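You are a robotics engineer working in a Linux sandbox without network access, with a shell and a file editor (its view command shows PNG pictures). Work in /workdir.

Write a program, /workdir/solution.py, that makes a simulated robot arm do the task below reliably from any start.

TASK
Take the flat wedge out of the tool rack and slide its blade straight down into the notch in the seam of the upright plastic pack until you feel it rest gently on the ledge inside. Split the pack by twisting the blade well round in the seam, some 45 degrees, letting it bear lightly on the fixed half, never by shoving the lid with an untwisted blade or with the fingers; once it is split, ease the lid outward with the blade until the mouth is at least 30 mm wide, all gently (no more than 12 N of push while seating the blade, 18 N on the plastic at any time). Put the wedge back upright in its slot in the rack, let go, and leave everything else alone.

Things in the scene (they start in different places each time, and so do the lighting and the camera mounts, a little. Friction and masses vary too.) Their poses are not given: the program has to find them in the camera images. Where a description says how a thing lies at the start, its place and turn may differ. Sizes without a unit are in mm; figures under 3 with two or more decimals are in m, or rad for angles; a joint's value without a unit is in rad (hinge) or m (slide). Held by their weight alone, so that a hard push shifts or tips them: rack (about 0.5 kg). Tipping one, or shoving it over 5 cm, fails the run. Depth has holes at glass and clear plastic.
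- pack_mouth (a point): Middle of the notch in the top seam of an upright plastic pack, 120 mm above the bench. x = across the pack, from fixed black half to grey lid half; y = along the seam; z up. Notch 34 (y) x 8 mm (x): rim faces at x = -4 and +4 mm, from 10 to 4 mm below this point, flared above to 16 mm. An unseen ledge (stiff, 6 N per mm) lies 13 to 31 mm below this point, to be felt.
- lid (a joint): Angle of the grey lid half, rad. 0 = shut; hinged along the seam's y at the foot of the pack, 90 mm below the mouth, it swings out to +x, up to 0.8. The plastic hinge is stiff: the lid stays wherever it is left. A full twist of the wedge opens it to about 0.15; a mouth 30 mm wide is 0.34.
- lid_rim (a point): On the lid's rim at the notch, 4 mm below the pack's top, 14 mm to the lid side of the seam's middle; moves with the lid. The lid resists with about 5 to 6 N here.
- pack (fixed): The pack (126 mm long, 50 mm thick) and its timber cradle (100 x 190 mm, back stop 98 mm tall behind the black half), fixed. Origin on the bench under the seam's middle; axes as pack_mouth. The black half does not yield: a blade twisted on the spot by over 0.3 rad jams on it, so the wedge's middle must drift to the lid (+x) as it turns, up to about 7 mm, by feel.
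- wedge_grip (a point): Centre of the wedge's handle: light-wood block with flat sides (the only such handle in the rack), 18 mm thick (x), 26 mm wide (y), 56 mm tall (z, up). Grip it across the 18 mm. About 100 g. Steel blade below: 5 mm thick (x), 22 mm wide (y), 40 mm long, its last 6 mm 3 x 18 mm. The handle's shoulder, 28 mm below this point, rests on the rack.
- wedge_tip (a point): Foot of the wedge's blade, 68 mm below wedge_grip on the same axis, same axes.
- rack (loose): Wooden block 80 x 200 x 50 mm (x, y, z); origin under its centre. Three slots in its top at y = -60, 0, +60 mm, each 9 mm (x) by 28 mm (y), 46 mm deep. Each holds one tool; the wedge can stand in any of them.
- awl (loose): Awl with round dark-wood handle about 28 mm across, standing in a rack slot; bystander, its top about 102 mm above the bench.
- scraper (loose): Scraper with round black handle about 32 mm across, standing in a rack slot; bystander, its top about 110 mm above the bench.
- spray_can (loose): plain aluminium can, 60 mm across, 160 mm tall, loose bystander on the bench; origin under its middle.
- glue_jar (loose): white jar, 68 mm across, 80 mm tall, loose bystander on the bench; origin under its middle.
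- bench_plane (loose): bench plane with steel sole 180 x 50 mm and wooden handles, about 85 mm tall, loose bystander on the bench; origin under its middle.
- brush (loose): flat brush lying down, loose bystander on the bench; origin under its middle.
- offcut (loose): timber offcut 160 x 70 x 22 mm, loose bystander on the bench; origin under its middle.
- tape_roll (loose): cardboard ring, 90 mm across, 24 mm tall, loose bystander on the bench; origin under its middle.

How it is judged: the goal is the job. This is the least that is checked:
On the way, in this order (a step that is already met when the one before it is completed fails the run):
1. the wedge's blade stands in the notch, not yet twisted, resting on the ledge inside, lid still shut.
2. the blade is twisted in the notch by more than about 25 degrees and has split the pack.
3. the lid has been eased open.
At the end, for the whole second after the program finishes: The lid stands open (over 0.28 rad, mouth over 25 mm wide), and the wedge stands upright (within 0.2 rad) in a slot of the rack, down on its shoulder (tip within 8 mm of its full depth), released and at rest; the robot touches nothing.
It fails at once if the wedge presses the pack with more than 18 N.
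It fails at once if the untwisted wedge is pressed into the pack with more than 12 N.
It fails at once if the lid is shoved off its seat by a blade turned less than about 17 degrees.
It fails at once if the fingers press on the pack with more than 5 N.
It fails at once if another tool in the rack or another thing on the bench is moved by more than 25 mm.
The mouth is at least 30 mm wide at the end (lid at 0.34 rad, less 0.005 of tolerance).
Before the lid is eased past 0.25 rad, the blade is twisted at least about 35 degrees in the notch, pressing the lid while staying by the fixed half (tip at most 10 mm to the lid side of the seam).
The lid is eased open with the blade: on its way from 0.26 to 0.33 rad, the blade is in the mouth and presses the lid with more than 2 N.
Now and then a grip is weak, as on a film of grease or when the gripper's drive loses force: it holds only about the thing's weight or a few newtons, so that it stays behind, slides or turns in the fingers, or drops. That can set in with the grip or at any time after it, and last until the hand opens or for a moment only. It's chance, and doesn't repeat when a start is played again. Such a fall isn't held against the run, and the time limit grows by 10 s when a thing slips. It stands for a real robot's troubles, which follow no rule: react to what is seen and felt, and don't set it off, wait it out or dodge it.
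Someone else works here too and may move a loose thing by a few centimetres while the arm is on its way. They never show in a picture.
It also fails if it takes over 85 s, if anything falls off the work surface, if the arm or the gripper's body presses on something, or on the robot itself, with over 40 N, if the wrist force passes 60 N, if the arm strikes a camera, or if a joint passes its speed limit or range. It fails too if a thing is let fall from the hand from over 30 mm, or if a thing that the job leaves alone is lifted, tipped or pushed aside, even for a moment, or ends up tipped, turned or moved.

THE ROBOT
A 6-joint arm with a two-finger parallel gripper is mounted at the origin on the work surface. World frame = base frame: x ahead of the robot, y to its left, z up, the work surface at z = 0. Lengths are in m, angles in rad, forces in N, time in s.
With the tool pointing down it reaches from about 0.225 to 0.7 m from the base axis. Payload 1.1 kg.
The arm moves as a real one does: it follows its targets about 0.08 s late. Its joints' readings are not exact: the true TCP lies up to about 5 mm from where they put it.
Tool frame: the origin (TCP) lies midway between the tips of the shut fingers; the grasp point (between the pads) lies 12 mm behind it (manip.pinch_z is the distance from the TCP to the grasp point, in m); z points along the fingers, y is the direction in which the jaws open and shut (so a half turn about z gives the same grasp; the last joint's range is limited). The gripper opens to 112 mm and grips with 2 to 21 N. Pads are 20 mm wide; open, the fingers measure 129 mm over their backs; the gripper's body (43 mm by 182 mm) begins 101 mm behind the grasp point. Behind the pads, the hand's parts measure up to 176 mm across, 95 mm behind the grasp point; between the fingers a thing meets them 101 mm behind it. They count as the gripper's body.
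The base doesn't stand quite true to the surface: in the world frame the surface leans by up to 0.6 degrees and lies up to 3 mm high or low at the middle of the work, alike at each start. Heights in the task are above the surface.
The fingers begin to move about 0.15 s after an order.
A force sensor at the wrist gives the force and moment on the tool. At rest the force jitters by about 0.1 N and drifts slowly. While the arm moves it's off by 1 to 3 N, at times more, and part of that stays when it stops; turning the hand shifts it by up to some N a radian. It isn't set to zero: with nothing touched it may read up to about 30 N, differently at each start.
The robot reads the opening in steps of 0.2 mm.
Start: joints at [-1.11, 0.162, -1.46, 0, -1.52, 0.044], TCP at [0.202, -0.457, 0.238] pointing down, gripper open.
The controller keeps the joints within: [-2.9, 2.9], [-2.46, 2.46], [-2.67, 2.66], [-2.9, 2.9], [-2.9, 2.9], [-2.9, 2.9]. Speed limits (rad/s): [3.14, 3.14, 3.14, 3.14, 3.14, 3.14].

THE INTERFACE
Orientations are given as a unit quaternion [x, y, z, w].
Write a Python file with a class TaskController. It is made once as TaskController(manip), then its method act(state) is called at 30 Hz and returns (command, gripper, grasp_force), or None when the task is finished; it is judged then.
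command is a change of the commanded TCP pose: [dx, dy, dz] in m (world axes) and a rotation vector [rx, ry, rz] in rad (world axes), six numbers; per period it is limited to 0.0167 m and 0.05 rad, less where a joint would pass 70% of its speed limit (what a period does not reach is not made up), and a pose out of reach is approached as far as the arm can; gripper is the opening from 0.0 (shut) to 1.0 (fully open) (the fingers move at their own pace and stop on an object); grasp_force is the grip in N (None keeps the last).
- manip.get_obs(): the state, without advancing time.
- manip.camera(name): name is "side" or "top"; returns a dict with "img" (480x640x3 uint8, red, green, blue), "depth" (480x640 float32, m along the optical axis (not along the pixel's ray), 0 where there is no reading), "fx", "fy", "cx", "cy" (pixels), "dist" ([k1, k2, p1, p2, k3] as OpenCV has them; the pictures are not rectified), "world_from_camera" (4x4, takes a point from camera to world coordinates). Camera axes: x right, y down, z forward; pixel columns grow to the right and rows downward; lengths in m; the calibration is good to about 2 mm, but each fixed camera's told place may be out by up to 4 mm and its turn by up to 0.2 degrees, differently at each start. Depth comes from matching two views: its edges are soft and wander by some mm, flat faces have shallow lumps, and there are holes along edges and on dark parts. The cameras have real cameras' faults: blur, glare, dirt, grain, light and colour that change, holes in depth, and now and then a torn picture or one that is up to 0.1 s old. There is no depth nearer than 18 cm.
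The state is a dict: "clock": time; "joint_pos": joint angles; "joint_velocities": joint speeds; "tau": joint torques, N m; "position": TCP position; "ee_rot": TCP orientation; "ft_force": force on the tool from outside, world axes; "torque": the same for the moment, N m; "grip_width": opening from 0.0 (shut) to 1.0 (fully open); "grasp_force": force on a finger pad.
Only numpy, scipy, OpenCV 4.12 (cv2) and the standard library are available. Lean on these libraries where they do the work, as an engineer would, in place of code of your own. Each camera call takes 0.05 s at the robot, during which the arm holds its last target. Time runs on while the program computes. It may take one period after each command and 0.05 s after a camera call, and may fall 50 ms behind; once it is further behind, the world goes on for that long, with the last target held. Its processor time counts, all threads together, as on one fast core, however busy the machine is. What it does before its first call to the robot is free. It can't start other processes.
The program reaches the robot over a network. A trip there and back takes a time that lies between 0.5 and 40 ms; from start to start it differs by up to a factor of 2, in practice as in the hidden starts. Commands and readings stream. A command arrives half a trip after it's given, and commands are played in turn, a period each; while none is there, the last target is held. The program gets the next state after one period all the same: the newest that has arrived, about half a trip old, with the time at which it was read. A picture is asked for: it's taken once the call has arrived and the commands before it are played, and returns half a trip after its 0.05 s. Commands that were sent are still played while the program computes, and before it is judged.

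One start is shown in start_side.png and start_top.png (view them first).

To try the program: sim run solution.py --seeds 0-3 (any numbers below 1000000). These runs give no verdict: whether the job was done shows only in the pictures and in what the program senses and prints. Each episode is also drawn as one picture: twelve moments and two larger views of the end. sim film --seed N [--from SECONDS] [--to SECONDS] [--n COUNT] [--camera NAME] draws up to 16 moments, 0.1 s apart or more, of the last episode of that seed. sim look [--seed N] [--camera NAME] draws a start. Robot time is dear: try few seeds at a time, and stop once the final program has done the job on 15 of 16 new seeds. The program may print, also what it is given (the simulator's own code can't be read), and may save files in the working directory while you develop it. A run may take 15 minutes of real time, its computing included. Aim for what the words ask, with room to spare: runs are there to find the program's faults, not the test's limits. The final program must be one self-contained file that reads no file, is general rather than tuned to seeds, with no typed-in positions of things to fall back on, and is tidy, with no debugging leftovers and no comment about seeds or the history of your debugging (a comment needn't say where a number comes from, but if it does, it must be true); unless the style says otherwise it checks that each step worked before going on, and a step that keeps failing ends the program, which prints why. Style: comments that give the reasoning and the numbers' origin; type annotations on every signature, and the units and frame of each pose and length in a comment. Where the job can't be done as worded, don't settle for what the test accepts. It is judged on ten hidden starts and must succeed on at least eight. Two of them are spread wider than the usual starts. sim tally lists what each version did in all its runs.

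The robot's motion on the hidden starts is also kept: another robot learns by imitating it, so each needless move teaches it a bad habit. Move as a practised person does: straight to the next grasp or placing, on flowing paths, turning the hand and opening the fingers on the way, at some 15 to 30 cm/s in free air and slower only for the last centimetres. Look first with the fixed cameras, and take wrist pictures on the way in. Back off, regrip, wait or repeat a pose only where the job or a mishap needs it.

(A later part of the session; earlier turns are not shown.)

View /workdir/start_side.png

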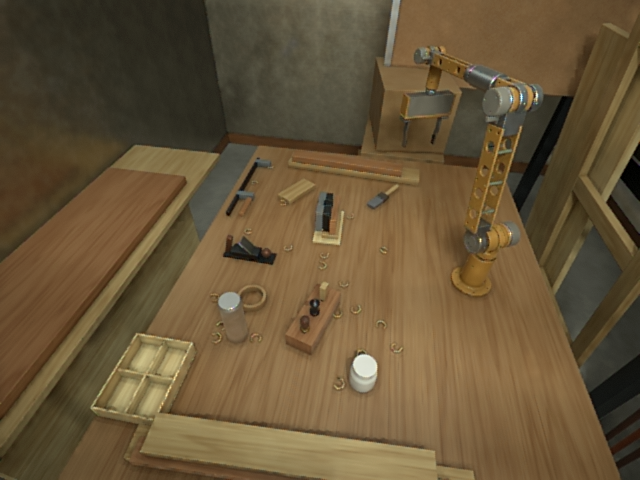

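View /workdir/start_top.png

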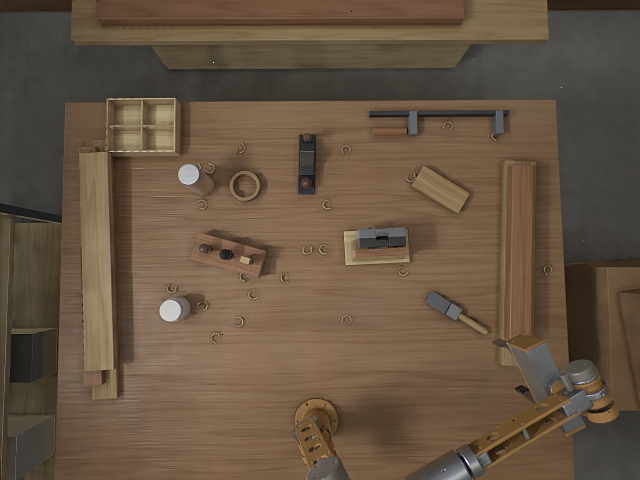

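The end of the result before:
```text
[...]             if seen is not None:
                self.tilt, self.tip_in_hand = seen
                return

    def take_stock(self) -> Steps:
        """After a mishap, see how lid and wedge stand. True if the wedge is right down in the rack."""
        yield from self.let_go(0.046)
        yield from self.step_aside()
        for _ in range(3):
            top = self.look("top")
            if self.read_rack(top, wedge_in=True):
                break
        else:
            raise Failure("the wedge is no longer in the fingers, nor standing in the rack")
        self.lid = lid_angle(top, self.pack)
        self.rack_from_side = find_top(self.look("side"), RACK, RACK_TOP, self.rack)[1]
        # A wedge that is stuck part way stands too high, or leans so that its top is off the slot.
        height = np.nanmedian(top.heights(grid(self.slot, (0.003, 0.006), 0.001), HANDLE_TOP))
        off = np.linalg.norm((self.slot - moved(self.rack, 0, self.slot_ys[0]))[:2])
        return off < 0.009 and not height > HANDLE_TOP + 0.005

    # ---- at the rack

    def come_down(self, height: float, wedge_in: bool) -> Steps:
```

```bash
cd /workdir && cat -n solution.py | sed -n 1,500p
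```

```bash
cd /workdir && cat -n solution.py | sed -n 500,1000p
```

```text
     1	"""Split a plastic pack with a wedge taken from a tool rack, and put the wedge back.
     2	
     3	The fixed cameras place the things to within some millimetres; the rest is done by feel.
     4	
     5	Units are m, rad, N and s. Points and forces are in the world frame unless a comment names another.
     6	A "place" is (x, y, yaw) of a thing's frame on the bench, as the top camera has it.
     7	A "height" is measured up from the bench, which is not quite the plane z = 0.
     8	"""
     9	from collections import deque
    10	from typing import Any, Callable, Generator, Optional, Sequence
    11	
    12	import cv2
    13	import numpy as np
    14	from scipy.ndimage import gaussian_filter1d
    15	from scipy.spatial.transform import Rotation
    16	
    17	Array = np.ndarray
    18	Steps = Generator[tuple[Array, Rotation], None, Any]  # yields the TCP's target pose (world), once a period
    19	
    20	# The robot, from its description.
    21	DT = 1 / 30  # s
    22	UP = np.array([0.0, 0.0, 1.0])
    23	POINT_DOWN = Rotation.from_rotvec([np.pi, 0.0, 0.0])
    24	FIRST_TARGET = np.array([0.202, -0.457, 0.238])  # m, world: the TCP's start, from which commands are summed
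    25	WORK_MIDDLE = np.array([0.45, 0.0, 0.0])  # place in the middle of the arm's reach, about which searches are laid
    26	FULL_OPENING = 0.112  # m
    27	GRIP_FORCE = 21.0  # N, the most there is: pad friction alone keeps the wedge from turning
    28	BODY_TOP = 0.188  # m from the TCP back to the far face of the gripper's body, measured in depth pictures
    29	SENSOR_BACK = 0.19  # m from the TCP back to the force sensor, measured as moment over force
    30	
    31	# The things, from their descriptions. Sizes are (x, y) in each thing's own frame, m; heights are in m.
    32	HANDLE, HANDLE_TOP = np.array([0.018, 0.026]), 0.106  # the top's height while the wedge stands in the rack
    33	RACK, RACK_TOP = np.array([0.080, 0.200]), 0.050
    34	SLOT, SLOT_YS = np.array([0.009, 0.028]), (-0.06, 0.0, 0.06)
    35	BLADE_LENGTH = 0.040
    36	TIP_HOME = RACK_TOP - BLADE_LENGTH  # the tip's height in the rack
    37	PACK, PACK_TOP = np.array([0.050, 0.126]), 0.116  # the flat top is level with the foot of the notch's flare
    38	MOUTH, HINGE, BACK_STOP = 0.120, 0.030, 0.098  # heights
    39	
    40	# The plan.
    41	TIP_AHEAD = 0.0535  # m from TCP to tip: the pads sit 3 mm below the handle's middle, for a shorter lever
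    42	TRAVEL_HEIGHT = 0.180  # m, of the tip: above the tallest thing, the 160 mm can
    43	TWIST = 0.87  # rad, 50 degrees, so that a true 45 is passed
    44	EASE_TWIST = 0.39  # rad: clear of the forbidden 17 degrees; at full twist the lid turns the wedge in the pads
    45	LID_SPLIT = 0.14  # rad, the lid after the twist
    46	LID_GOAL, LID_ENOUGH = 0.48, 0.365  # rad: 0.34 is asked for, and the camera reads it to about 0.02
    47	RIM_RADIUS = 0.080  # m from the hinge to the rim's lower edge, on which the blade pushes
    48	
    49	
    50	class Failure(Exception):
    51	    """The job can't go on."""
    52	
    53	
    54	class Mishap(Exception):
    55	    """The wedge is not in the fingers, so it has to be looked for."""
    56	
    57	
    58	# ---------------------------------------------------------------- geometry
    59	
    60	def rot2(yaw: float) -> Array:
    61	    return np.array([[np.cos(yaw), -np.sin(yaw)], [np.sin(yaw), np.cos(yaw)]])
    62	
    63	
    64	def turn(yaw: float) -> Rotation:
    65	    return Rotation.from_rotvec(yaw * UP)
    66	
    67	
    68	def axes_of(yaw: float) -> Array:
    69	    """The x and y axes (rows, world) of a level frame turned by yaw."""
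    70	    return turn(yaw).as_matrix().T[:2]
    71	
    72	
    73	def wrap(angle: float) -> float:
    74	    return (angle + np.pi) % (2 * np.pi) - np.pi
    75	
    76	
    77	def smooth(t: float) -> float:
    78	    """An S-curve from 0 to 1 as t goes from 0 to 1."""
    79	    t = min(max(t, 0.0), 1.0)
    80	    return t * t * (3 - 2 * t)
    81	
    82	
    83	def beyond(value: Any, band: float) -> Any:
    84	    """What is left of value outside a dead band."""
    85	    return value - np.clip(value, -band, band)
    86	
    87	
    88	def moved(place: Array, x: float, y: float) -> Array:
    89	    """The place shifted by (x, y), m in its own frame."""
    90	    return np.r_[place[:2] + rot2(place[2]) @ [x, y], place[2]]
    91	
    92	
    93	def grid(place: Array, half: Sequence[float], step: float) -> Array:
    94	    """World (x, y) of a grid about a place; rows run along its x, out to +-half, m."""
    95	    a, b = (np.arange(-round(h / step), round(h / step) + 1) * step for h in half)
    96	    return np.stack(np.meshgrid(a, b, indexing="ij"), -1) @ rot2(place[2]).T + place[:2]
    97	
    98	
    99	def peak(values: Array) -> tuple[float, float]:
   100	    """The fractional index of the greatest value, by a parabola, and that value."""
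   101	    i = int(np.clip(np.argmax(values), 1, len(values) - 2))
   102	    a, b, c = values[i - 1:i + 2]
   103	    return i + float(np.clip(0.5 * (a - c) / min(a - 2 * b + c, -1e-9), -1, 1)), float(b)
   104	
   105	
   106	def rounded_path(points: Sequence[Array]) -> Array:
   107	    """Evenly spaced points (m, world) along a polyline whose corners are rounded over up to 50 mm."""
   108	    parts = [points[0][None]]
   109	    t = np.linspace(0, 1, 150)[:, None]
   110	    for a, b, c in zip(points, points[1:], points[2:]):
   111	        ends = [b + (p - b) * min(0.5, 0.05 / max(np.linalg.norm(p - b), 1e-9)) for p in (a, c)]
   112	        parts.append((1 - t) ** 2 * ends[0] + 2 * t * (1 - t) * b + t ** 2 * ends[1])
   113	    path = np.vstack(parts + [points[-1][None]])
   114	    length = np.r_[0, np.cumsum(np.linalg.norm(np.diff(path, axis=0), axis=1))]
   115	    even = np.linspace(0, length[-1], max(int(length[-1] / 0.002), 100))
   116	    return np.stack([np.interp(even, length, axis) for axis in path.T], 1)
   117	
   118	
   119	# ---------------------------------------------------------------- sight
   120	
   121	class View:
   122	    """One picture, sampled at points given by world (x, y) and height."""
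   123	
   124	    def __init__(self, shot: dict, bench: Optional[Array]) -> None:
   125	        self.image, self.depth = shot["img"], shot["depth"]
   126	        self.axes, self.eye = shot["world_from_camera"][:3, :3], shot["world_from_camera"][:3, 3]
   127	        self.lens = np.array([shot["fx"], shot["fy"]]), np.array([shot["cx"], shot["cy"]])
   128	        self.bench = np.zeros(3) if bench is None else bench  # the plane z = bench . (x, y, 1), m
   129	        if bench is None:
   130	            self.bench = self.fit_bench()
   131	
   132	    def fit_bench(self) -> Array:
   133	        """Heights are taken from the bench as this camera sees it, which cancels most of its error."""
   134	        xy = grid(WORK_MIDDLE, (0.25, 0.4), 0.008)
   135	        z = self.heights(xy, 0.0).ravel()
   136	        terms = np.c_[xy.reshape(-1, 2), np.ones(z.size)]
   137	        plane = np.zeros(3)
   138	        for band in (0.025, 0.012, 0.007, 0.006):  # m, narrowing to twice the depth noise
   139	            near = np.abs(z - terms @ plane) < band
   140	            plane = np.linalg.lstsq(terms[near], z[near], rcond=None)[0]
   141	        return plane
   142	
   143	    def pixels(self, points: Array) -> tuple[Array, Array]:
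   144	        """The pixels of points (m, world), and their depths in m. Both cameras report zero distortion."""
   145	        local = (points - self.eye) @ self.axes
   146	        return (local[..., :2] / local[..., 2:] * self.lens[0] + self.lens[1]).astype(np.float32), local[..., 2]
   147	
   148	    def project(self, xy: Array, height: Any) -> tuple[Array, Array]:
   149	        z = xy @ self.bench[:2] + self.bench[2] + height
   150	        return self.pixels(np.concatenate([xy, z[..., None]], -1))
   151	
   152	    def heights(self, xy: Array, height: Any) -> Array:
   153	        """The height of what is seen on the ray through each point; NaN where there is no reading."""
   154	        pixels, expected = self.project(xy, height)
   155	        depth = cv2.remap(self.depth, pixels, None, cv2.INTER_NEAREST)
   156	        eye_height = self.eye[2] - self.eye[:2] @ self.bench[:2] - self.bench[2]
   157	        return np.where(depth > 0, eye_height + (height - eye_height) * depth / expected, np.nan)
   158	
   159	    def colours(self, xy: Array, height: Any) -> Array:
   160	        """Log colours, so that contrasts don't depend on the light's strength."""
   161	        patch = cv2.remap(self.image, self.project(xy, height)[0], None, cv2.INTER_LINEAR)
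   162	        return np.log(patch.astype(np.float32) + 8)
   163	
   164	
   165	def box_contrast(image: Array, size: Array, margin: int) -> Array:
   166	    """The mean within a box (rows, columns) about each pixel, less the mean in a ring round that box."""
   167	    inner = tuple(int(round(s)) | 1 for s in size[::-1])
   168	    outer = tuple(k + 2 * margin for k in inner)
   169	    inside, both = (cv2.boxFilter(image, -1, k, normalize=False, borderType=cv2.BORDER_CONSTANT)
   170	                    for k in (inner, outer))
   171	    return inside / np.prod(inner) - (both - inside) / (np.prod(outer) - np.prod(inner))
   172	
   173	
   174	def find_top(view: View, size: Array, height: float, near: Optional[Array] = None) -> tuple[float, Array]:
   175	    """Score (2 at best) and place of a level rectangle with lower ground round it, anywhere or near a place.
   176	
   177	    Holes and taller things, the arm among them, count neither for nor against.
   178	    """
   179	    if near is None:
   180	        near, reach, step, turns = WORK_MIDDLE, 0.48, 0.004, np.radians(np.arange(-90, 90, 7.5))
   181	    else:
   182	        reach, step, turns = 0.19, 0.003, np.linspace(-0.36, 0.36, 13)
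   183	    seen = view.heights(grid(np.r_[near[:2], 0.0], (reach, reach), step), height)
   184	    evidence = (np.abs(seen - height) < 0.014).astype(np.float32) - (seen < height - 0.014)
   185	    mid = (len(evidence) - 1) / 2
   186	    found = []
   187	    for yaw in near[2] + turns:
   188	        turned = cv2.warpAffine(evidence, cv2.getRotationMatrix2D((mid, mid), -np.degrees(yaw), 1), evidence.shape)
   189	        _, score, _, (j, i) = cv2.minMaxLoc(box_contrast(turned, size / step, round(0.016 / step)))
   190	        found.append((score, moved(np.r_[near[:2], yaw], (i - mid) * step, (j - mid) * step)))
   191	    return max(found, key=lambda item: item[0])
   192	
   193	
   194	def fit_edges(view: View, place: Array, size: Array, height: float, lines: Sequence[int], span: int = 8) -> Array:
   195	    """Refine a rectangle's place by up to span mm on its colour edges, which are truer than the depth's.
   196	
   197	    lines are the x (mm, its own frame) of its lengthwise edges. Patches have one pixel to the mm.
   198	    """
   199	    hx, hy = np.round(size * 500).astype(int)
   200	    pad = span + 6
   201	    shifts = np.arange(-span, span + 1)
   202	
   203	    def strength(strip: Array, pieces: int) -> Array:
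   204	        # The root keeps one strong stray edge, such as a shadow's, from outvoting the rest.
   205	        profiles = np.stack([part.mean(1) for part in np.array_split(strip, pieces, 1)], 1)
   206	        return np.sqrt(np.linalg.norm(gaussian_filter1d(profiles, 1.5, axis=0, order=1), axis=2)).mean(1)
   207	
   208	    def fit(yaw: float) -> tuple[float, Array]:
   209	        trial = np.r_[place[:2], yaw]
   210	        patch = view.colours(grid(trial, ((hx + pad) * 1e-3, (hy + pad) * 1e-3), 0.001), height)
   211	        patch = 3 * patch - 2 * patch.mean(2, keepdims=True)  # hue counts thrice, as shadows hardly change it
   212	        across = strength(patch[:, pad + 4:-pad - 4], 4)
   213	        along = strength(patch[pad + 4:-pad - 4].transpose(1, 0, 2), 2)
   214	        x, score_x = peak(sum(across[hx + pad + line + shifts] for line in lines))
   215	        y, score_y = peak(along[pad + shifts] + along[pad + 2 * hy + shifts])
   216	        return score_x + score_y / 2, moved(trial, (x - span) * 1e-3, (y - span) * 1e-3)
   217	
   218	    yaws = place[2] + np.linspace(-0.08, 0.08, 9)
   219	    index = peak(np.array([fit(yaw)[0] for yaw in yaws]))[0]
   220	    return fit(float(np.interp(index, np.arange(len(yaws)), yaws)))[1]
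   221	
   222	
   223	def fit_patch(view: View, place: Array, size: Array, height: float, sign: int) -> tuple[float, Array]:
   224	    """Contrast and place of a light (sign 1) or dark (-1) rectangle within 10 mm; 0 if hidden or further off."""
   225	    span, margin = 10, 4  # mm, and pixels
   226	    mx, my = np.round(size * 500).astype(int) + margin
   227	    xy = grid(place, ((mx + span) * 1e-3, (my + span) * 1e-3), 0.001)
   228	    if np.mean(view.heights(xy, height) > HANDLE_TOP + 0.03) > 0.1:
   229	        return 0.0, place
   230	    score = sign * box_contrast(view.colours(xy, height).mean(2), size * 1000, margin)[mx:-mx, my:-my]
   231	    i, j = np.unravel_index(score.argmax(), score.shape)
   232	    if max(abs(i - span), abs(j - span)) == span:
   233	        return 0.0, place
   234	    return float(score.max()), moved(place, (peak(score[:, j])[0] - span) * 1e-3, (peak(score[i])[0] - span) * 1e-3)
   235	
   236	
   237	def find_pack(view: View) -> Optional[Array]:
   238	    score, place = find_top(view, PACK, PACK_TOP)
   239	    if score < 1.0:
   240	        return None
   241	    # The back stop, 40 mm from the seam, marks the fixed half's side.
   242	    behind, ahead = (np.mean(np.abs(view.heights(grid(moved(place, x, 0), (0.004, 0.05), 0.002), BACK_STOP)
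   243	                                    - BACK_STOP) < 0.015) for x in (-0.04, 0.04))
   244	    if ahead > behind:
   245	        place[2] = wrap(place[2] + np.pi)
   246	    return fit_edges(view, place, PACK, PACK_TOP, (-25, 0, 25))
   247	
   248	
   249	def lid_angle(view: View, pack: Array) -> float:
   250	    """The angle at which the lid's top best fits the depth, with a drop beyond its outer edge."""
   251	    # Points in the shut pack's frame (m): on the lid's top and past it, on both sides of the notch.
   252	    angle, across, along = np.meshgrid(np.arange(0.0, 0.8, 0.01), np.arange(0.004, 0.041, 0.003),
   253	                                       np.r_[-0.055:-0.02:0.004, 0.022:0.056:0.004], indexing="ij")
   254	    x = across * np.cos(angle) + (PACK_TOP - HINGE) * np.sin(angle)
   255	    height = HINGE + (PACK_TOP - HINGE) * np.cos(angle) - across * np.sin(angle)
   256	    xy = np.stack([x, along], -1) @ rot2(pack[2]).T + pack[:2]
   257	    error = view.heights(xy.reshape(len(x), -1, 2), height.reshape(len(x), -1)).reshape(x.shape) - height
   258	    evidence = (np.abs(error) < 0.01) * 1.0 - (error < -0.025)
   259	    return 0.01 * peak(gaussian_filter1d(np.where(across < 0.026, evidence, -evidence).mean((1, 2)), 1.5))[0]
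   260	
   261	
   262	def body_offset(view: View, place: Array, height: float) -> float:
   263	    """How far (m, up to 12 mm) along its y the gripper's body is seen off a place; its long sides lie along x."""
   264	    xy = grid(place, (0.085, 0.040), 0.001)
   265	    clear = cv2.dilate((view.heights(xy, height) > height + 0.025).astype(np.uint8), np.ones((9, 9), np.uint8)) == 0
   266	    clear[50:121] = False  # the wrist hides the middle, and the forearm may hide more
   267	    edges = gaussian_filter1d(gaussian_filter1d(view.colours(xy, height), 1.5, axis=1, order=1), 3, axis=0)
   268	    strength = (np.sqrt(np.linalg.norm(edges, axis=2)) * clear).sum(0) / (clear.sum(0) + 15)
   269	    shifts = 40 + np.arange(-12, 13)
   270	    return (peak(strength[shifts - 22] + strength[shifts + 22])[0] - 12) * 1e-3  # the body is 43 mm thick
   271	
   272	
   273	def wedge_in_hand(view: View, tcp: Array, hand: Rotation) -> Optional[tuple[float, Array]]:
   274	    """Fit the held wedge's outline in depth, its broad face being toward the camera. tcp is in m, world.
   275	
   276	    Returns its turn about the tool's y and its tip (m, tool frame), or None if it isn't made out.
   277	    """
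   278	    step, mid = 0.002, 55  # an image of the tool's z (rows) and x (columns), centred on the TCP
   279	    z, x = (np.mgrid[:2 * mid + 1, :2 * mid + 1] - mid) * step
   280	    pixels, expected = view.pixels(tcp + np.stack([x, 0 * x, z], -1) @ hand.as_matrix().T)
   281	    behind = cv2.remap(view.depth, pixels, None, cv2.INTER_NEAREST) - expected
   282	    seen = (behind > -0.3) & (behind < 0.03)  # hand or wedge, as against holes and the bench
   283	    # The hand, above the handle, tells how far the camera is out sideways.
   284	    upper = seen & (z > -0.09) & (z < -0.055) & (np.abs(x) < 0.035)
   285	    bias = float(x[upper].mean()) if upper.sum() > 60 else 0.0
   286	    evidence = np.where(seen, 1.0, -1.0).astype(np.float32)
   287	    # The fingers hide part of it, and so does the gripper's body, with the holes along its edge.
   288	    evidence[seen & (np.abs(x - bias) < 0.012) & (z < 0.004)] = 0.0
   289	    evidence[cv2.dilate((seen & (behind < -0.05)).astype(np.uint8), np.ones((9, 9), np.uint8)) > 0] = 0.0
   290	    # Handle and blade, 56 + 40 mm long and 26 and 22 mm wide, in a rim of 6 mm.
   291	    outline = np.full((54, 19), -1.0, np.float32)
   292	    outline[3:31, 3:16] = outline[31:51, 4:15] = 1.0
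   293	    found = []
   294	    for tilt in np.arange(-1.1, 1.11, 0.03):
   295	        back = cv2.getRotationMatrix2D((mid, mid), -np.degrees(tilt), 1)
   296	        upright = cv2.warpAffine(evidence, back, evidence.shape)[mid - 35:mid + 53, mid - 21:mid + 22]
   297	        _, score, _, (j, i) = cv2.minMaxLoc(cv2.matchTemplate(upright, outline, cv2.TM_CCORR))
   298	        tip = Rotation.from_rotvec([0.0, tilt, 0.0]).apply(np.array([j - 12, 0, i + 16.5]) * step)
   299	        found.append((score / outline.size, float(tilt), tip - [bias, 0.0, 0.0]))
   300	    score, tilt, tip = max(found, key=lambda item: item[0])
   301	    return (tilt, tip) if score > 0.2 else None  # measured: 0.35 to 0.6
   302	
   303	
   304	# ---------------------------------------------------------------- the arm
   305	
   306	class Arm:
   307	    """Senses and motions. A motion is a generator that yields one target pose a period."""
   308	
   309	    def __init__(self, manip: Any) -> None:
   310	        self.manip = manip
   311	        self.state: dict = {}
   312	        self.wrenches: deque = deque(maxlen=10)  # the latest forces and moments, world axes
   313	        self.zero = np.zeros(6)  # their reading with nothing touched
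   314	        self.position, self.rotation = FIRST_TARGET.copy(), POINT_DOWN  # the TCP's target, world
   315	        self.velocity = np.zeros(3)  # m/s, world, of that target
   316	        self.opening = FULL_OPENING  # m, as commanded
   317	        self.holding = False
   318	        self.slipped = False  # whether this grip has been weak at any time
   319	        self.tilt, self.tip_in_hand = 0.0, TIP_AHEAD * UP  # the wedge's turn about the tool's y; m, tool frame
   320	
   321	    def width(self) -> float:
   322	        """The opening as read, m."""
   323	        return self.state["grip_width"] * FULL_OPENING
   324	
   325	    def grip_is_firm(self) -> bool:
   326	        """False if the pads press less than ordered, or aren't flat on an 18 mm handle.
   327	
   328	        A sound grip was measured to read within 1 N of the order, so any more is a warning.
   329	        """
   330	        return self.state["grasp_force"] > GRIP_FORCE - 1.3 and abs(self.width() - HANDLE[0]) < 0.0015
   331	
   332	    def tip(self) -> Array:
   333	        """Where the joints' readings put the wedge's tip, m, world."""
   334	        return self.state["position"] + Rotation.from_quat(self.state["ee_rot"]).apply(self.tip_in_hand)
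   335	
   336	    def tare(self) -> None:
   337	        self.zero = np.mean(list(self.wrenches)[-4:], 0)
   338	
   339	    def force(self, samples: int = 2) -> Array:
   340	        """The force (N, world) on the wedge's tip, or on the pads if nothing is held.
   341	
   342	        Its level part is taken from the moment, which was measured to be far less noisy in motion.
   343	        """
   344	        _, _, fz, mx, my, _ = np.mean(list(self.wrenches)[-samples:], 0) - self.zero
   345	        x, y, z = self.rotation.apply(SENSOR_BACK * UP + self.holding * self.tip_in_hand)  # m, from the sensor
   346	        return np.array([(x * fz + my) / z, (y * fz - mx) / z, fz])
   347	
   348	    def bumped(self) -> bool:
   349	        """A force well above what free motion makes the sensor read."""
   350	        force = self.force()
   351	        return force[2] > 6.0 or np.linalg.norm(force[:2]) > 2.5
   352	
   353	    @staticmethod
   354	    def give(force: Array) -> Array:
   355	        """A level velocity (m/s, world) that yields to a force. The arm is soft, about 1 N/mm."""
   356	        return np.r_[np.clip(0.005 * beyond(force[:2], 0.25), -0.012, 0.012), 0.0]
   357	
   358	    def pause(self, seconds: float) -> Steps:
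   359	        for _ in range(round(seconds / DT)):
   360	            yield self.position, self.rotation
   361	
   362	    def glide(self, points: Sequence[Array], rotation: Optional[Rotation] = None, speed: float = 0.28,
   363	              end_speed: float = 0.0, accel: float = 0.7, turning: tuple[float, float] = (0.0, 0.9),
   364	              stop: Optional[Callable[[], bool]] = None) -> Steps:
   365	        """Flow past TCP points (m, world), turning during a share of the time. True if stop() cut it short."""
   366	        path = rounded_path([self.position, *points])
   367	        ds = max(float(np.linalg.norm(np.diff(path, axis=0), axis=1).mean()), 1e-8)
   368	        bend = np.r_[0, np.linalg.norm(np.diff(path, 2, axis=0), axis=1) / ds ** 2, 0]
   369	        # Squared speeds: limited by the bends, then by speeding up from the start and slowing to the end.
   370	        squared = np.minimum(speed ** 2, 0.9 / (bend + 1e-6))
   371	        squared[0], squared[-1] = self.velocity @ self.velocity, end_speed ** 2
   372	        ramp = 2 * accel * ds * np.arange(len(path))
   373	        squared = np.minimum.accumulate(squared - ramp) + ramp
   374	        v = np.sqrt(np.maximum(np.minimum.accumulate((squared + ramp)[::-1])[::-1] - ramp, 0))
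   375	        times = np.r_[0, np.cumsum(2 * ds / (v[1:] + v[:-1]))]
   376	        start = self.rotation
   377	        spin = np.zeros(3) if rotation is None else (rotation * start.inv()).as_rotvec()
   378	        turn_time = 1.5 * np.linalg.norm(spin) / 1.3 / (turning[1] - turning[0])  # at most 1.3 rad/s
   379	        ticks = int(np.ceil(max(times[-1], turn_time) / DT))
   380	        for t in np.arange(1, ticks + 1) / ticks:
   381	            if stop is not None and stop():
   382	                return True
   383	            share = smooth((t - turning[0]) / (turning[1] - turning[0]))
   384	            yield (np.array([np.interp(t * times[-1], times, axis) for axis in path.T]),
   385	                   Rotation.from_rotvec(share * spin) * start)
   386	        return False
   387	
   388	    def brake(self) -> Steps:
   389	        """Slow down smoothly, so as not to shake a loose wedge out."""
   390	        ticks = int(np.linalg.norm(self.velocity) / 0.7 / DT) + 1
   391	        for velocity in np.linspace(self.velocity, np.zeros(3), ticks + 1)[1:]:
   392	            yield self.position + velocity * DT, self.rotation
   393	
   394	    def reach(self, point: Array, speed: float, end_speed: float = 0.0) -> Steps:
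   395	        """Go straight to a TCP point (m, world) near things. True if it bumped into one and stopped."""
   396	        if not (yield from self.glide([point], speed=speed, end_speed=end_speed, accel=0.35, stop=self.bumped)):
   397	            return False
   398	        # The target's lead on the arm would turn into force, so it is taken back.
   399	        stuck = self.state["position"].copy()
   400	        for _ in range(3):
   401	            yield stuck, self.rotation
   402	        return True
   403	
   404	    def feel_down(self, floor: float, tare_above: float = np.inf) -> Steps:
   405	        """Lower the wedge, yielding sideways, until it lands (True) or its tip is at z = floor (False).
   406	
   407	        Above z = tare_above the zero follows the reading, since fast motion leaves an offset behind.
   408	        """
   409	        for _ in range(round(8 / DT)):
   410	            if self.tip()[2] <= floor:
   411	                return False
   412	            force = self.force()
   413	            velocity = -0.023 * UP  # m/s: a landing then peaks at about 5 N
   414	            if self.tip()[2] > tare_above:
   415	                if force[2] > 3.5:
   416	                    break
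   417	                self.zero = np.mean(list(self.wrenches)[:7], 0)
   418	            else:
   419	                # The second test is for a weak grip, which passes on little more than the wedge's weight.
   420	                if force[2] > 2.0 or self.force(samples=8)[2] > 1.25:
   421	                    break
   422	                velocity = velocity * np.clip(1.3 - np.linalg.norm(force[:2]) / 1.5, 0.25, 1.0) + self.give(force)
   423	            yield self.position + velocity * DT, self.rotation
   424	        yield np.r_[self.position[:2], self.state["position"][2] - 0.0005], self.rotation
   425	        return True
   426	
   427	    def land(self, floor: float, tare_above: float = np.inf, seconds: float = 0.4) -> Steps:
   428	        """Feel down and, on landing, rest with 3 N for a while. Returns the tip's z, m."""
   429	        for _ in range(6):
   430	            if not (yield from self.feel_down(floor, tare_above)):
   431	                break
   432	            tare_above, first = np.inf, self.tip()[2]
   433	            for _ in range(round(seconds / DT)):
   434	                force = self.force()
   435	                rise = np.clip(0.002 * (force[2] - 3.0), -0.006, 0.008)
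   436	                yield self.position + (self.give(force) + rise * UP) * DT, self.rotation
   437	            if self.force(samples=4)[2] > 1.0 and (first - self.tip()[2] < 0.002 or np.linalg.norm(force[:2]) < 0.4):
   438	                break  # else it was noise, or the blade is sliding down a slope
   439	        return self.tip()[2]
   440	
   441	    def feel_wall(self, direction: Array, limit: Array) -> Steps:
   442	        """Slide along a level direction until 0.7 N is felt (True) or the TCP has passed the point limit."""
   443	        for _ in range(round(3 / DT)):
   444	            if self.force() @ direction < -0.7:
   445	                return True
   446	            if (self.state["position"] - limit) @ direction > 0:
   447	                break
   448	            yield self.position + 0.016 * DT * direction, self.rotation
   449	        return False
   450	
   451	    def centre_in_gap(self, direction: Array, play: float) -> Steps:
   452	        """Go to the middle between two walls up to play m apart; False, and back, if they aren't there."""
   453	        start = self.state["position"].copy()
   454	        walls = [start]
   455	        for way in (-direction, direction):
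   456	            if not (yield from self.feel_wall(way, walls[-1] + play * way)):
   457	                break
   458	            walls.append(self.state["position"].copy())
   459	        found = len(walls) == 3
   460	        middle = (walls[1] + walls[2]) / 2 if found else start
   461	        yield from self.glide([self.position + ((middle - self.position) @ direction) * direction], accel=0.2)
   462	        return found
   463	
   464	    def shut(self) -> Steps:
   465	        """Close the last few mm gently, then squeeze."""
   466	        while self.opening > HANDLE[0] - 0.004:
   467	            self.opening -= 0.04 * DT
   468	            yield self.position, self.rotation
   469	        self.opening = 0.0
   470	        for _ in range(round(0.6 / DT)):
   471	            if self.grip_is_firm():
   472	                break
   473	            yield self.position, self.rotation
   474	        self.slipped = False
   475	
   476	    def let_go(self, opening: float) -> Steps:
   477	        """Open to so many m; returns once the pads are clear of the handle."""
   478	        clear = min(opening - 0.001, self.width() + 0.008)
   479	        self.holding, self.opening = False, opening
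   480	        self.tilt, self.tip_in_hand = 0.0, TIP_AHEAD * UP
   481	        for _ in range(round(1 / DT)):
   482	            if self.width() > clear:
   483	                break
   484	            yield self.position, self.rotation
   485	
   486	    def regrip(self, point: Array) -> Steps:
   487	        """With the wedge standing on something, open a little and grip afresh with the TCP at a point (m, world)."""
   488	        yield from self.let_go(0.028)
   489	        yield from self.glide([point], accel=0.2)
   490	        yield from self.pause(0.2)
   491	        self.tare()
   492	        self.zero[2] -= 1.0  # N, the wedge's weight, which the hand is about to carry again
   493	        yield from self.shut()
   494	        self.holding = True
   495	
   496	
   497	# ---------------------------------------------------------------- the job
   498	
   499	class TaskController(Arm):
   500	    def __init__(self, manip: Any) -> None:
```

```text
   500	    def __init__(self, manip: Any) -> None:
   501	        super().__init__(manip)
   502	        self.benches: dict[str, Array] = {}  # each camera's bench plane
   503	        self.eyes: dict[str, Array] = {}  # each camera's position, m, world
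   504	        self.pack, self.rack = np.zeros(3), np.zeros(3)  # places
   505	        self.rack_from_side = np.zeros(3)  # the rack's place as the side camera has it
   506	        self.slot = np.zeros(3)  # the place of the wedge in the rack, or of its empty slot
   507	        self.slot_ys: Sequence[float] = SLOT_YS  # m, rack frame: the slots that may be the wedge's
   508	        self.shift = np.zeros(2)  # m, world: the top camera's likely error in (x, y)
   509	        self.reach_error = np.zeros(2)  # m, outward from the base and across: the error felt at the grasp
   510	        self.jaw_turn = -np.pi / 2  # the tool's yaw less the rack's, at the grasp
   511	        self.lid, self.is_split = 0.0, False
   512	        self.in_doubt = False  # whether the wedge may have shifted in the pads since it left the rack
   513	        self.steps = self.job()
   514	
   515	    def act(self, state: dict) -> Optional[tuple[Array, float, float]]:
   516	        if not self.state:
   517	            x_axis = Rotation.from_quat(state["ee_rot"]).apply([1.0, 0.0, 0.0])
   518	            self.rotation = turn(np.arctan2(x_axis[1], x_axis[0])) * POINT_DOWN
   519	        self.state = state
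   520	        self.wrenches.append(np.r_[state["ft_force"], state["torque"]])
   521	        if self.holding and not self.grip_is_firm():
   522	            self.slipped = self.in_doubt = True
   523	        try:
   524	            if self.holding and self.width() < 0.012:
   525	                self.holding = False
   526	                position, rotation = self.steps.throw(Mishap("the wedge left the fingers"))
   527	            else:
   528	                position, rotation = next(self.steps)
   529	        except StopIteration:
   530	            return None
   531	        except Failure as reason:
   532	            print(f"Stopped: {reason}.")
   533	            return None
   534	        # Kept inside the interface's limits, so that the target summed here stays the controller's.
   535	        step, spin = position - self.position, (rotation * self.rotation.inv()).as_rotvec()
   536	        step *= min(1.0, 0.016 / max(np.linalg.norm(step), 1e-9))
   537	        spin *= min(1.0, 0.049 / max(np.linalg.norm(spin), 1e-9))
   538	        self.position, self.rotation = self.position + step, Rotation.from_rotvec(spin) * self.rotation
   539	        self.velocity = step / DT
   540	        return np.r_[step, spin], self.opening / FULL_OPENING, GRIP_FORCE
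   541	
   542	    def job(self) -> Steps:
   543	        self.survey()
   544	        for attempt in range(5):
   545	            try:
   546	                yield from self.pick()
   547	                if self.lid < LID_ENOUGH:
   548	                    yield from self.open_pack()
   549	                # Feel is proof enough that the wedge is home only if nothing has gone amiss.
   550	                if (yield from self.put_back()) and attempt == 0 and self.is_split:
   551	                    self.lid = lid_angle(self.look("top"), self.pack)
   552	                    if self.lid >= LID_ENOUGH:
   553	                        break
   554	            except Mishap as reason:
   555	                print(f"Mishap: {reason}.")
   556	            if (yield from self.take_stock()) and self.lid >= LID_ENOUGH:
   557	                break
   558	        else:
   559	            raise Failure("five tries did not get the job done")
   560	        print(f"Done at try {attempt + 1}: the lid stands at {self.lid:.2f} rad and the wedge is in the rack.")
   561	
   562	    # ---- looking
   563	
   564	    def look(self, camera: str) -> View:
   565	        view = View(self.manip.camera(camera), self.benches.get(camera))
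   566	        self.benches[camera], self.eyes[camera] = view.bench, view.eye
   567	        return view
   568	
   569	    def point(self, place: Array, height: float) -> Array:
   570	        """The point (m, world, as the arm reckons) at a height over a place.
   571	
   572	        The error felt at the grasp is mostly the arm's own: probing the notch showed it to turn with the base.
   573	        """
   574	        xy = place[:2] + self.shift + rot2(np.arctan2(place[1], place[0])) @ self.reach_error
   575	        bench = (self.benches["top"] + self.benches["side"]) / 2
   576	        return np.r_[xy, bench @ np.r_[place[:2], 1.0] + height]
   577	
   578	    def over(self, place: Array, height: float) -> Array:
   579	        """The TCP's point (m, world) that puts the upright wedge's tip at a height over a place."""
   580	        return self.point(place, height) - self.hand_at_rack().apply(self.tip_in_hand)
   581	
   582	    def jaw_turn_for(self, place: Array, usual: float) -> float:
   583	        """usual, or half a turn from it if the last joint would be left too near its limit to twist."""
   584	        last_joint = wrap(np.arctan2(place[1], place[0]) - place[2] - usual)
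   585	        return usual if -1.7 < last_joint < 2.7 else -usual
   586	
   587	    def hand_at_rack(self) -> Rotation:
   588	        """The hand leans to stand a turned wedge upright, but by 0.7 rad at most, to clear the other tools."""
   589	        lean = Rotation.from_rotvec([0.0, -np.clip(self.tilt, -0.7, 0.7), 0.0])
   590	        return turn(self.slot[2] + self.jaw_turn) * POINT_DOWN * lean
   591	
   592	    def hand_at_pack(self, twist: float) -> Rotation:
   593	        """The blade is alike both ways round, so the hand takes the shorter turn from the rack."""
   594	        nearer = self.jaw_turn * np.copysign(1.0, np.cos(self.pack[2] - self.slot[2]))
   595	        return turn(self.pack[2] + self.jaw_turn_for(self.pack, nearer) + twist) * POINT_DOWN
   596	
   597	    def survey(self) -> None:
   598	        for _ in range(4):  # a picture may be torn
   599	            self.benches = {}
   600	            top, side = self.look("top"), self.look("side")
   601	            pack = find_pack(top)
   602	            self.rack = find_top(top, RACK, RACK_TOP)[1]
   603	            if pack is not None and self.read_rack(top, wedge_in=True):
   604	                break
   605	        else:
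   606	            raise Failure("the pack, or the wedge in its rack, is not to be seen")
   607	        self.pack = pack
   608	        self.rack_from_side = find_top(side, RACK, RACK_TOP, self.rack)[1]
   609	        self.jaw_turn = self.jaw_turn_for(self.slot, self.jaw_turn)
   610	        # The cameras err independently, so the truth is likeliest about half way between them. That holds
   611	        # across the side camera's line of sight; along it, that camera was measured to be of no help.
   612	        apart = fit_edges(side, pack, PACK, PACK_TOP, (-25, 0, 25), span=14) - pack
   613	        sideways = side.axes[:2, 0]
   614	        self.shift = np.clip(0.45 * apart[:2] @ sideways, -0.005, 0.005) * sideways
   615	
   616	    def read_rack(self, top: View, wedge_in: bool) -> bool:
   617	        """Update the rack and the wedge (or its empty slot) from a top view; False if they aren't seen."""
   618	        score, rack = find_top(top, RACK, RACK_TOP, self.rack)
   619	        if score < 0.8:
   620	            return False
   621	        if score > 1.4:  # in full view
   622	            rack = fit_edges(top, rack, RACK, RACK_TOP, (-40, 40))
   623	        elif np.linalg.norm((rack - self.rack)[:2]) < 0.018:  # partly hidden, it can't be told more closely
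   624	            rack = self.rack
   625	        look = (HANDLE, HANDLE_TOP, 1) if wedge_in else (SLOT, RACK_TOP, -1)  # the only light handle, or a dark hole
   626	        contrast, slot, y = max(((*fit_patch(top, moved(rack, 0, y), *look), y) for y in self.slot_ys),
   627	                                key=lambda item: item[0])
   628	        if contrast < 0.16:  # measured: wedge and slot give 0.25 or more, the other handles about 0.1 at most
   629	            return False
   630	        self.rack, self.slot, self.slot_ys = rack, slot, (y,)
   631	        return True
   632	
   633	    def step_aside(self) -> Steps:
   634	        """Rise and swing to the rack's outer side, so that the top camera sees rack and pack."""
   635	        high = self.over(self.slot, TRAVEL_HEIGHT)
   636	        aside = turn(np.copysign(0.36, self.rack[1] - self.pack[1])).apply(high)
   637	        yield from self.brake()
   638	        yield from self.glide([np.r_[self.position[:2], high[2]], aside], self.hand_at_rack(), turning=(0.4, 1.0))
   639	        yield from self.pause(0.2)
   640	
   641	    def rack_seen_moved(self) -> Optional[Array]:
   642	        """The rack's new place in the side camera, if someone has moved it.
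   643	
   644	        The hand hides the rack from above, so the side camera checks; it repeats to about 7 mm.
   645	        """
   646	        score, seen = find_top(self.look("side"), RACK, RACK_TOP, self.rack_from_side)
   647	        change = seen - self.rack_from_side
   648	        return seen if score > 0.8 and (np.linalg.norm(change[:2]) > 0.012 or abs(change[2]) > 0.15) else None
   649	
   650	    def follow_rack(self, wedge_in: bool) -> Steps:
   651	        """If the rack has been moved, find it again. True if the hand then has to go over to the slot."""
   652	        seen = self.rack_seen_moved()
   653	        if seen is None:
   654	            return False
   655	        before = self.slot
   656	        self.rack, self.rack_from_side = self.rack + seen - self.rack_from_side, seen
   657	        if not self.read_rack(self.look("top"), wedge_in):
   658	            yield from self.step_aside()
   659	            if not any(self.read_rack(self.look("top"), wedge_in) for _ in range(3)):
   660	                raise Failure("the rack was moved and is not to be seen")
   661	            return True
   662	        return np.linalg.norm((self.slot - before)[:2]) > 0.001
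   663	
   664	    def inspect(self, place: Array) -> Steps:
   665	        """Show the held wedge to the side camera, high over a place, and note how it lies in the pads."""
   666	        high = self.point(place, TRAVEL_HEIGHT + TIP_AHEAD + 0.025)
   667	        sight = self.eyes["side"] - high
   668	        # Of the two yaws that point the jaws at the camera, the one nearer the middle of the last joint's range.
   669	        radial = np.arctan2(high[1], high[0])
   670	        yaw = radial + wrap(2 * (np.arctan2(sight[1], sight[0]) + np.pi / 2 - radial)) / 2
   671	        yield from self.glide([np.r_[self.position[:2], high[2]], high], turn(yaw) * POINT_DOWN, turning=(0.25, 1.0))
   672	        yield from self.pause(0.3)
   673	        for _ in range(3):
   674	            seen = wedge_in_hand(self.look("side"), self.state["position"], self.rotation)
   675	            if seen is not None:
   676	                self.tilt, self.tip_in_hand = seen
   677	                return
   678	
   679	    def take_stock(self) -> Steps:
   680	        """After a mishap, see how lid and wedge stand. True if the wedge is right down in the rack."""
   681	        yield from self.let_go(0.046)
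   682	        yield from self.step_aside()
   683	        for _ in range(3):
   684	            top = self.look("top")
   685	            if self.read_rack(top, wedge_in=True):
   686	                break
   687	        else:
   688	            raise Failure("the wedge is no longer in the fingers, nor standing in the rack")
   689	        self.lid = lid_angle(top, self.pack)
   690	        self.rack_from_side = find_top(self.look("side"), RACK, RACK_TOP, self.rack)[1]
   691	        # A wedge that is stuck part way stands too high, or leans so that its top is off the slot.
   692	        height = np.nanmedian(top.heights(grid(self.slot, (0.003, 0.006), 0.001), HANDLE_TOP))
   693	        off = np.linalg.norm((self.slot - moved(self.rack, 0, self.slot_ys[0]))[:2])
   694	        return off < 0.009 and not height > HANDLE_TOP + 0.005
   695	
   696	    # ---- at the rack
   697	
   698	    def come_down(self, height: float, wedge_in: bool) -> Steps:
   699	        """Travel to the slot and down to where the tip is, or would be, at a height; checks the rack."""
   700	        high, end = self.over(self.slot, TRAVEL_HEIGHT)[2], self.over(self.slot, height)
   701	        route = [end]
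   702	        if np.linalg.norm((end - self.position)[:2]) > 0.03 or self.position[2] > high - 0.03:
   703	            route.insert(0, np.r_[end[:2], high - (0.0 if self.holding else 0.025)])
   704	            if self.position[2] < high - 0.03:
   705	                route.insert(0, np.r_[self.position[:2], high])
   706	        yield from self.glide(route, self.hand_at_rack(), end_speed=0.09 if len(route) > 1 else 0.0,
   707	                              turning=(0.25 if len(route) > 2 else 0.0, 0.85))
   708	        if (yield from self.follow_rack(wedge_in)):
   709	            end = self.over(self.slot, height)
   710	            yield from self.glide([np.r_[end[:2], self.position[2]], end], self.hand_at_rack(), end_speed=0.03)
   711	        self.tare()
   712	
   713	    def close_on_handle(self) -> Steps:
   714	        """Centre the hand on the handle while the fingers close, and keep the errors found for later aiming."""
   715	        across, along = axes_of(self.slot[2])
   716	        self.opening = 0.040
   717	        yield from self.pause(0.07)
   718	        # Along the slot by sight: the top camera sees where the hand really is.
   719	        height = TIP_HOME + TIP_AHEAD + BODY_TOP
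   720	        seen = body_offset(self.look("top"), np.r_[self.position[:2], self.slot[2]], height)
   721	        off = (self.position[:2] - self.slot[:2]) @ along[:2] + seen
   722	        self.shift = self.shift - np.clip(beyond(off, 0.0005), -0.007, 0.007) * along[:2]
   723	        # Across it by feel, as the rack slides under 2 N. The first pad to touch moves the wedge in its play
   724	        # with about 0.3 N, and the opening just then tells where the handle's middle is.
   725	        grip = self.over(self.slot, TIP_HOME)
   726	        yield self.position, self.rotation
   727	        self.tare()
   728	        while self.width() > HANDLE[0] + 0.0015 and self.opening > 0.008:
   729	            push = self.force() @ across
   730	            if abs(push) > 0.16:
   731	                gap = self.width() + 0.0008 - HANDLE[0]  # the touch is noticed a period late
   732	                error = (np.copysign(gap / 2, push) + (self.state["position"] - grip) @ across) * across
   733	                self.reach_error = self.reach_error + rot2(-np.arctan2(grip[1], grip[0])) @ error[:2]
   734	                yield from self.glide([grip + error], accel=0.3)
   735	                break
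   736	            self.opening -= 0.026 * DT
   737	            yield self.position + np.clip(grip - self.position, -0.02 * DT, 0.02 * DT), self.rotation
   738	        yield from self.shut()
   739	
   740	    def pick(self) -> Steps:
   741	        """Take the wedge and draw it most of the way out of its slot."""
   742	        self.opening = 0.046  # 14 mm to spare on either side
   743	        yield from self.come_down(TIP_HOME + 0.075, wedge_in=True)
   744	        if (yield from self.reach(self.over(self.slot, TIP_HOME), 0.12)):
   745	            raise Mishap("the fingers met something on their way down")
   746	        yield from self.close_on_handle()
   747	        grip = self.position
   748	        for _ in range(3):
   749	            if abs(self.width() - HANDLE[0]) > 0.0015:
   750	                yield from self.let_go(0.046)
   751	                raise Mishap("the fingers did not close on the wedge's flats")
   752	            self.holding, self.in_doubt = True, False
   753	            # The arm sways as it speeds up, so it starts gently while the blade is in the slot.
   754	            if not (yield from self.glide([grip + 0.036 * UP], end_speed=0.1, accel=0.13, stop=lambda: self.slipped)):
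   755	                return
   756	            self.holding = False  # a weak grip: set the wedge down and take it again
   757	            yield self.position, self.rotation
   758	            yield from self.reach(grip, 0.05)
   759	            yield from self.regrip(grip)
   760	        raise Failure("the grip stays too weak to lift the wedge")
   761	
   762	    def try_gap(self, place: Array, top: float, depths: tuple[float, float], play: tuple[float, float],
   763	                rest: float) -> Steps:
   764	        """Lower the tip, where it is, into the slot or notch of a place. True if it lands deep enough.
   765	
   766	        top is the opening's z, and the tip should land between depths below it, m.
   767	        play is the most room the tip can have, (x, y) in m in the place's frame. rest is in s.
   768	        """
   769	        across, along = axes_of(place[2])
   770	        floor = top - depths[1] - 0.003
   771	        z = yield from self.land(floor, top + 0.004, rest)
   772	        # Too soon, but with walls on both sides: the tip is in and the blade's step has caught on the edge.
   773	        # If the wedge may have slid in the pads, depth proves nothing, so the walls are felt in any case.
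   774	        for attempt in range(2):
   775	            if top - z > depths[0] and (attempt > 0 or not self.in_doubt):
   776	                break
   777	            yield from self.glide([self.state["position"] + 0.003 * UP], accel=0.2)
   778	            if not (yield from self.centre_in_gap(across, play[0])):
   779	                return False
   780	            if top - z <= depths[0]:
   781	                yield from self.centre_in_gap(along, play[1])
   782	            before, z = z, (yield from self.land(floor, seconds=rest))
   783	            if z > before - 0.0015:
   784	                break
   785	        # Centred, it may seem a little short through the error in height. Much short, it has shifted in the pads.
   786	        landed = bool(top - z > depths[0] - 0.004)
   787	        self.in_doubt |= not landed
   788	        return landed
   789	
   790	    def search(self, place: Array, top: float, depths: tuple[float, float], play: tuple[float, float],
   791	               rest: float, tries: Sequence[tuple[float, float]]) -> Steps:
   792	        """After a miss, try_gap at offsets (x, y in m, the place's frame). True once one lets the blade in."""
   793	        doubted = self.in_doubt
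   794	        for offset in tries:
   795	            lifted = self.state["position"] + (max(top - self.tip()[2], 0.0) + 0.004) * UP
   796	            yield from self.glide([lifted, np.r_[self.over(moved(place, *offset), 0.0)[:2], lifted[2]]], accel=0.3)
   797	            if (yield from self.try_gap(place, top, depths, play, rest)):
   798	                return True
   799	            if self.in_doubt and not doubted:  # the grip is at fault, not the aim
   800	                break
   801	        return False
   802	
   803	    def put_back(self) -> Steps:
   804	        """Stand the wedge in its slot and rise. True if its shoulder was felt to land just where it should."""
   805	        before = self.rack
   806	        if self.read_rack(self.look("top"), wedge_in=False) and np.linalg.norm((self.rack - before)[:2]) > 0.008:
   807	            self.rack_from_side = self.rack_from_side + self.rack - before
   808	        inspected, play = False, (0.008, 0.014)
   809	        for _ in range(3):
   810	            if self.in_doubt and not inspected:
   811	                yield from self.inspect(self.slot)
   812	                inspected = True
   813	            slack = 0.012 if inspected else 0.003  # m: the camera tells the tip's height less well than the grasp
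   814	            depths = (BLADE_LENGTH - slack, BLADE_LENGTH + slack)
   815	            yield from self.come_down(RACK_TOP + 0.045, wedge_in=False)
   816	            yield from self.reach(self.over(self.slot, RACK_TOP + 0.009 + slack), 0.09, end_speed=0.02)
   817	            top = self.point(self.slot, RACK_TOP)[2]
   818	            inside = yield from self.try_gap(self.slot, top, depths, play, 0.1)
   819	            if inside:
   820	                break
   821	            if self.rack_seen_moved() is None:
   822	                if inspected:
   823	                    break
   824	                self.in_doubt = True
   825	        if not inside:  # it is least sure along the slot, so the search runs that way first
   826	            tries = [(0.0, y) for y in (-0.008, 0.008, -0.016, 0.016)]
   827	            tries += [(x, y) for y in (0.0, -0.008, 0.008) for x in (0.0045, -0.0045)]
   828	            if not (yield from self.search(self.slot, top, depths, play, 0.1, tries)):
   829	                raise Failure("the blade found no way into the slot")
   830	        sure = not self.in_doubt and top - self.tip()[2] < depths[1]
   831	        if not sure:  # loose pads guide it while it settles by its own weight
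   832	            yield from self.let_go(0.022)
   833	            yield from self.pause(0.4)
   834	        yield from self.let_go(0.040)
   835	        yield from self.glide([self.position + 0.08 * UP], speed=0.2, accel=0.5)
   836	        return sure
   837	
   838	    # ---- at the pack
   839	
   840	    def open_pack(self) -> Steps:
   841	        """Seat, split and ease. Leaves off if the wedge slips, for it is best gripped afresh in the rack."""
   842	        # A pack that is split already is entered with the blade turned, in the middle of the wider gap.
   843	        twist = EASE_TWIST if self.is_split else 0.0
   844	        place = moved(self.pack, self.lid * RIM_RADIUS / 2 if self.is_split else 0.0, 0.0)
   845	        high = self.over(place, TRAVEL_HEIGHT + 0.01)
   846	        route = [np.r_[self.position[:2], high[2]], high, self.over(place, MOUTH + 0.018)]
   847	        if (yield from self.glide(route, self.hand_at_pack(twist), end_speed=0.02, turning=(0.15, 0.85),
   848	                                  stop=lambda: self.slipped)):
   849	            yield from self.brake()
   850	            return
   851	        self.tare()
   852	        mouth = self.point(self.pack, MOUTH)[2]
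   853	        if self.is_split:
   854	            yield from self.feel_down(mouth - 0.024, mouth + 0.004)
   855	        elif (yield from self.seat(mouth)):
   856	            yield from self.split()
   857	        else:
   858	            return
   859	        yield from self.ease(mouth)
   860	
   861	    def seat(self, mouth: float) -> Steps:
   862	        """Rest the tip on the ledge; False if the wedge turns out to sit askew in the pads. mouth is z, m."""
   863	        # The ledge is 13 to 31 mm down. The blade's step lands on the rim at 10 mm, and heights err by 1 or 2 mm.
   864	        depths = (0.013, 0.034)
   865	        notch = (self.pack, mouth, depths, (0.011, 0.02), 0.5)
   866	        inside = yield from self.try_gap(*notch)
   867	        if not inside and not self.in_doubt:  # the aim has least room across the seam
   868	            inside = yield from self.search(*notch, [(-0.007, 0.0), (0.007, 0.0)])
   869	        if inside and abs(self.force() @ axes_of(self.pack[2])[1]) > 1.2:
   870	            inside = False  # leaning on the notch's end, as a tilted blade does
   871	        if not inside and not self.in_doubt:
   872	            yield from self.inspect(self.pack)
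   873	            # Beyond what the camera was measured to err by: 0.13 rad and 15 mm.
   874	            self.in_doubt |= bool(abs(self.tilt) > 0.17 or abs(self.tip_in_hand[2] - TIP_AHEAD) > 0.018)
   875	            if not self.in_doubt:
   876	                self.tilt, self.tip_in_hand = 0.0, TIP_AHEAD * UP
   877	                yield from self.glide([self.over(self.pack, MOUTH + 0.012)], self.hand_at_pack(0.0))
   878	                self.tare()
   879	                tries = [(x, y) for x in (0.0, -0.008, 0.008) for y in (0.009, -0.009)] + [(-0.014, 0), (0.014, 0)]
   880	                inside = yield from self.search(*notch, tries)
   881	        if not inside:
   882	            if self.in_doubt:
   883	                return False
   884	            raise Failure("the blade found no way into the notch")
   885	        for _ in range(3):
   886	            if not self.slipped and self.force(samples=4)[2] > 2.0:
   887	                return True
   888	            # The ledge holds the wedge but the pads slide on it. They grip afresh, higher if they slid far.
   889	            self.in_doubt = True
   890	            yield from self.regrip(self.state["position"] + (0.012 if mouth - self.tip()[2] > depths[1] else 0.002) * UP)
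   891	            yield from self.land(mouth - depths[1] - 0.003, seconds=0.5)
   892	        raise Failure("the blade did not come to rest on the ledge")
   893	
   894	    def split(self) -> Steps:
   895	        """Twist the blade between the halves, its middle drifting outward so that they share the load."""
   896	        out = axes_of(self.pack[2])[0]
   897	        ledge, ticks, drifted, regrips = self.tip()[2], round(1.8 / DT), 0.0, 0
   898	        for i in range(1, ticks + 5):
   899	            if self.slipped:
   900	                if regrips == 2:
   901	                    raise Failure("the fingers can't hold the wedge against the twist")
   902	                regrips += 1
   903	                yield from self.regrip(self.state["position"])
   904	            angle = TWIST * smooth(i / ticks)
   905	            # Half the turned 22 x 5 mm blade's breadth, less half the 8 mm notch. Most of it is fed forward;
   906	            # the rest comes by feel, which keeps the blade on the fixed half.
   907	            drift = 0.7 * max(0.011 * np.sin(angle) + 0.0025 * np.cos(angle) - 0.004, 0.0)
   908	            wanted = 0.3 - 0.6 * smooth((angle - 0.3) / 0.3)  # N on the hand: once split, less on the fixed half
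   909	            force = self.force()
   910	            rise = np.clip(0.002 * beyond(force[2] - 0.7, 0.5), -0.002, 0.006)  # leave under 1 N on the ledge
   911	            if self.tip()[2] < ledge + 0.0005:
   912	                rise = max(rise, 0.0)
   913	            if np.linalg.norm(force) > 10:
   914	                raise Failure("the blade jammed as it turned")
   915	            step = (self.give(force - wanted * out) + rise * UP) * DT + (drift - drifted) * out
   916	            drifted = drift
   917	            yield self.position + step, self.hand_at_pack(angle)
   918	        # Pads flat on the handle have taken the blade round with them, which it can't do in a shut pack.
   919	        lag = (Rotation.from_quat(self.state["ee_rot"]) * self.rotation.inv()).magnitude()
   920	        if lag > 0.1:
   921	            raise Failure("the hand could not twist the blade")
   922	        self.lid, self.is_split = LID_SPLIT, True
   923	        yield from self.glide([self.position], self.hand_at_pack(EASE_TWIST), turning=(0.0, 1.0))
   924	
   925	    def ease(self, mouth: float) -> Steps:
   926	        """Push the lid outward with the blade, then unload it. mouth is z, m."""
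   927	        out, along = axes_of(self.pack[2])
   928	        needed = (LID_GOAL - self.lid) * RIM_RADIUS  # m of travel with the lid's resistance on the blade
   929	        start = furthest = self.tip()
   930	        depth = min(start[2], mouth - 0.025)  # the rim sinks 20 mm below the mouth as it swings
   931	        pushed = 0.0
   932	        for i in range(round(5 / DT)):
   933	            force, tip = self.force(), self.tip()
   934	            if (tip - furthest) @ out > 0:
   935	                pushed += (tip - furthest) @ out * (force @ out < -3.5)
   936	                furthest = tip
   937	            if pushed > needed or (tip - start) @ out > needed + 0.018 or np.linalg.norm(force) > 12:
   938	                break
   939	            if self.slipped:  # it can't be set down safely in the open pack, so it is retaken at the rack
   940	                break
   941	            # Sliding a little along the rim makes friction cancel part of the load on the blade's edge.
   942	            slide = 0.005 if force @ out < -2 and (tip - start) @ along < 0.008 else 0.0
   943	            rise = np.clip(max(3 * (depth - tip[2]), 0.004 * (force[2] - 3.0)), -0.01, 0.01)  # over the ledge
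   944	            velocity = 0.018 * smooth((i + 1) / 6) * out + slide * along + rise * UP
   945	            yield self.position + velocity * DT, self.rotation
   946	        self.lid += pushed / RIM_RADIUS
   947	        self.in_doubt |= bool(pushed < needed)
   948	        yield from self.glide([self.state["position"] - 0.003 * out + 0.003 * UP], speed=0.04, end_speed=0.03)
```

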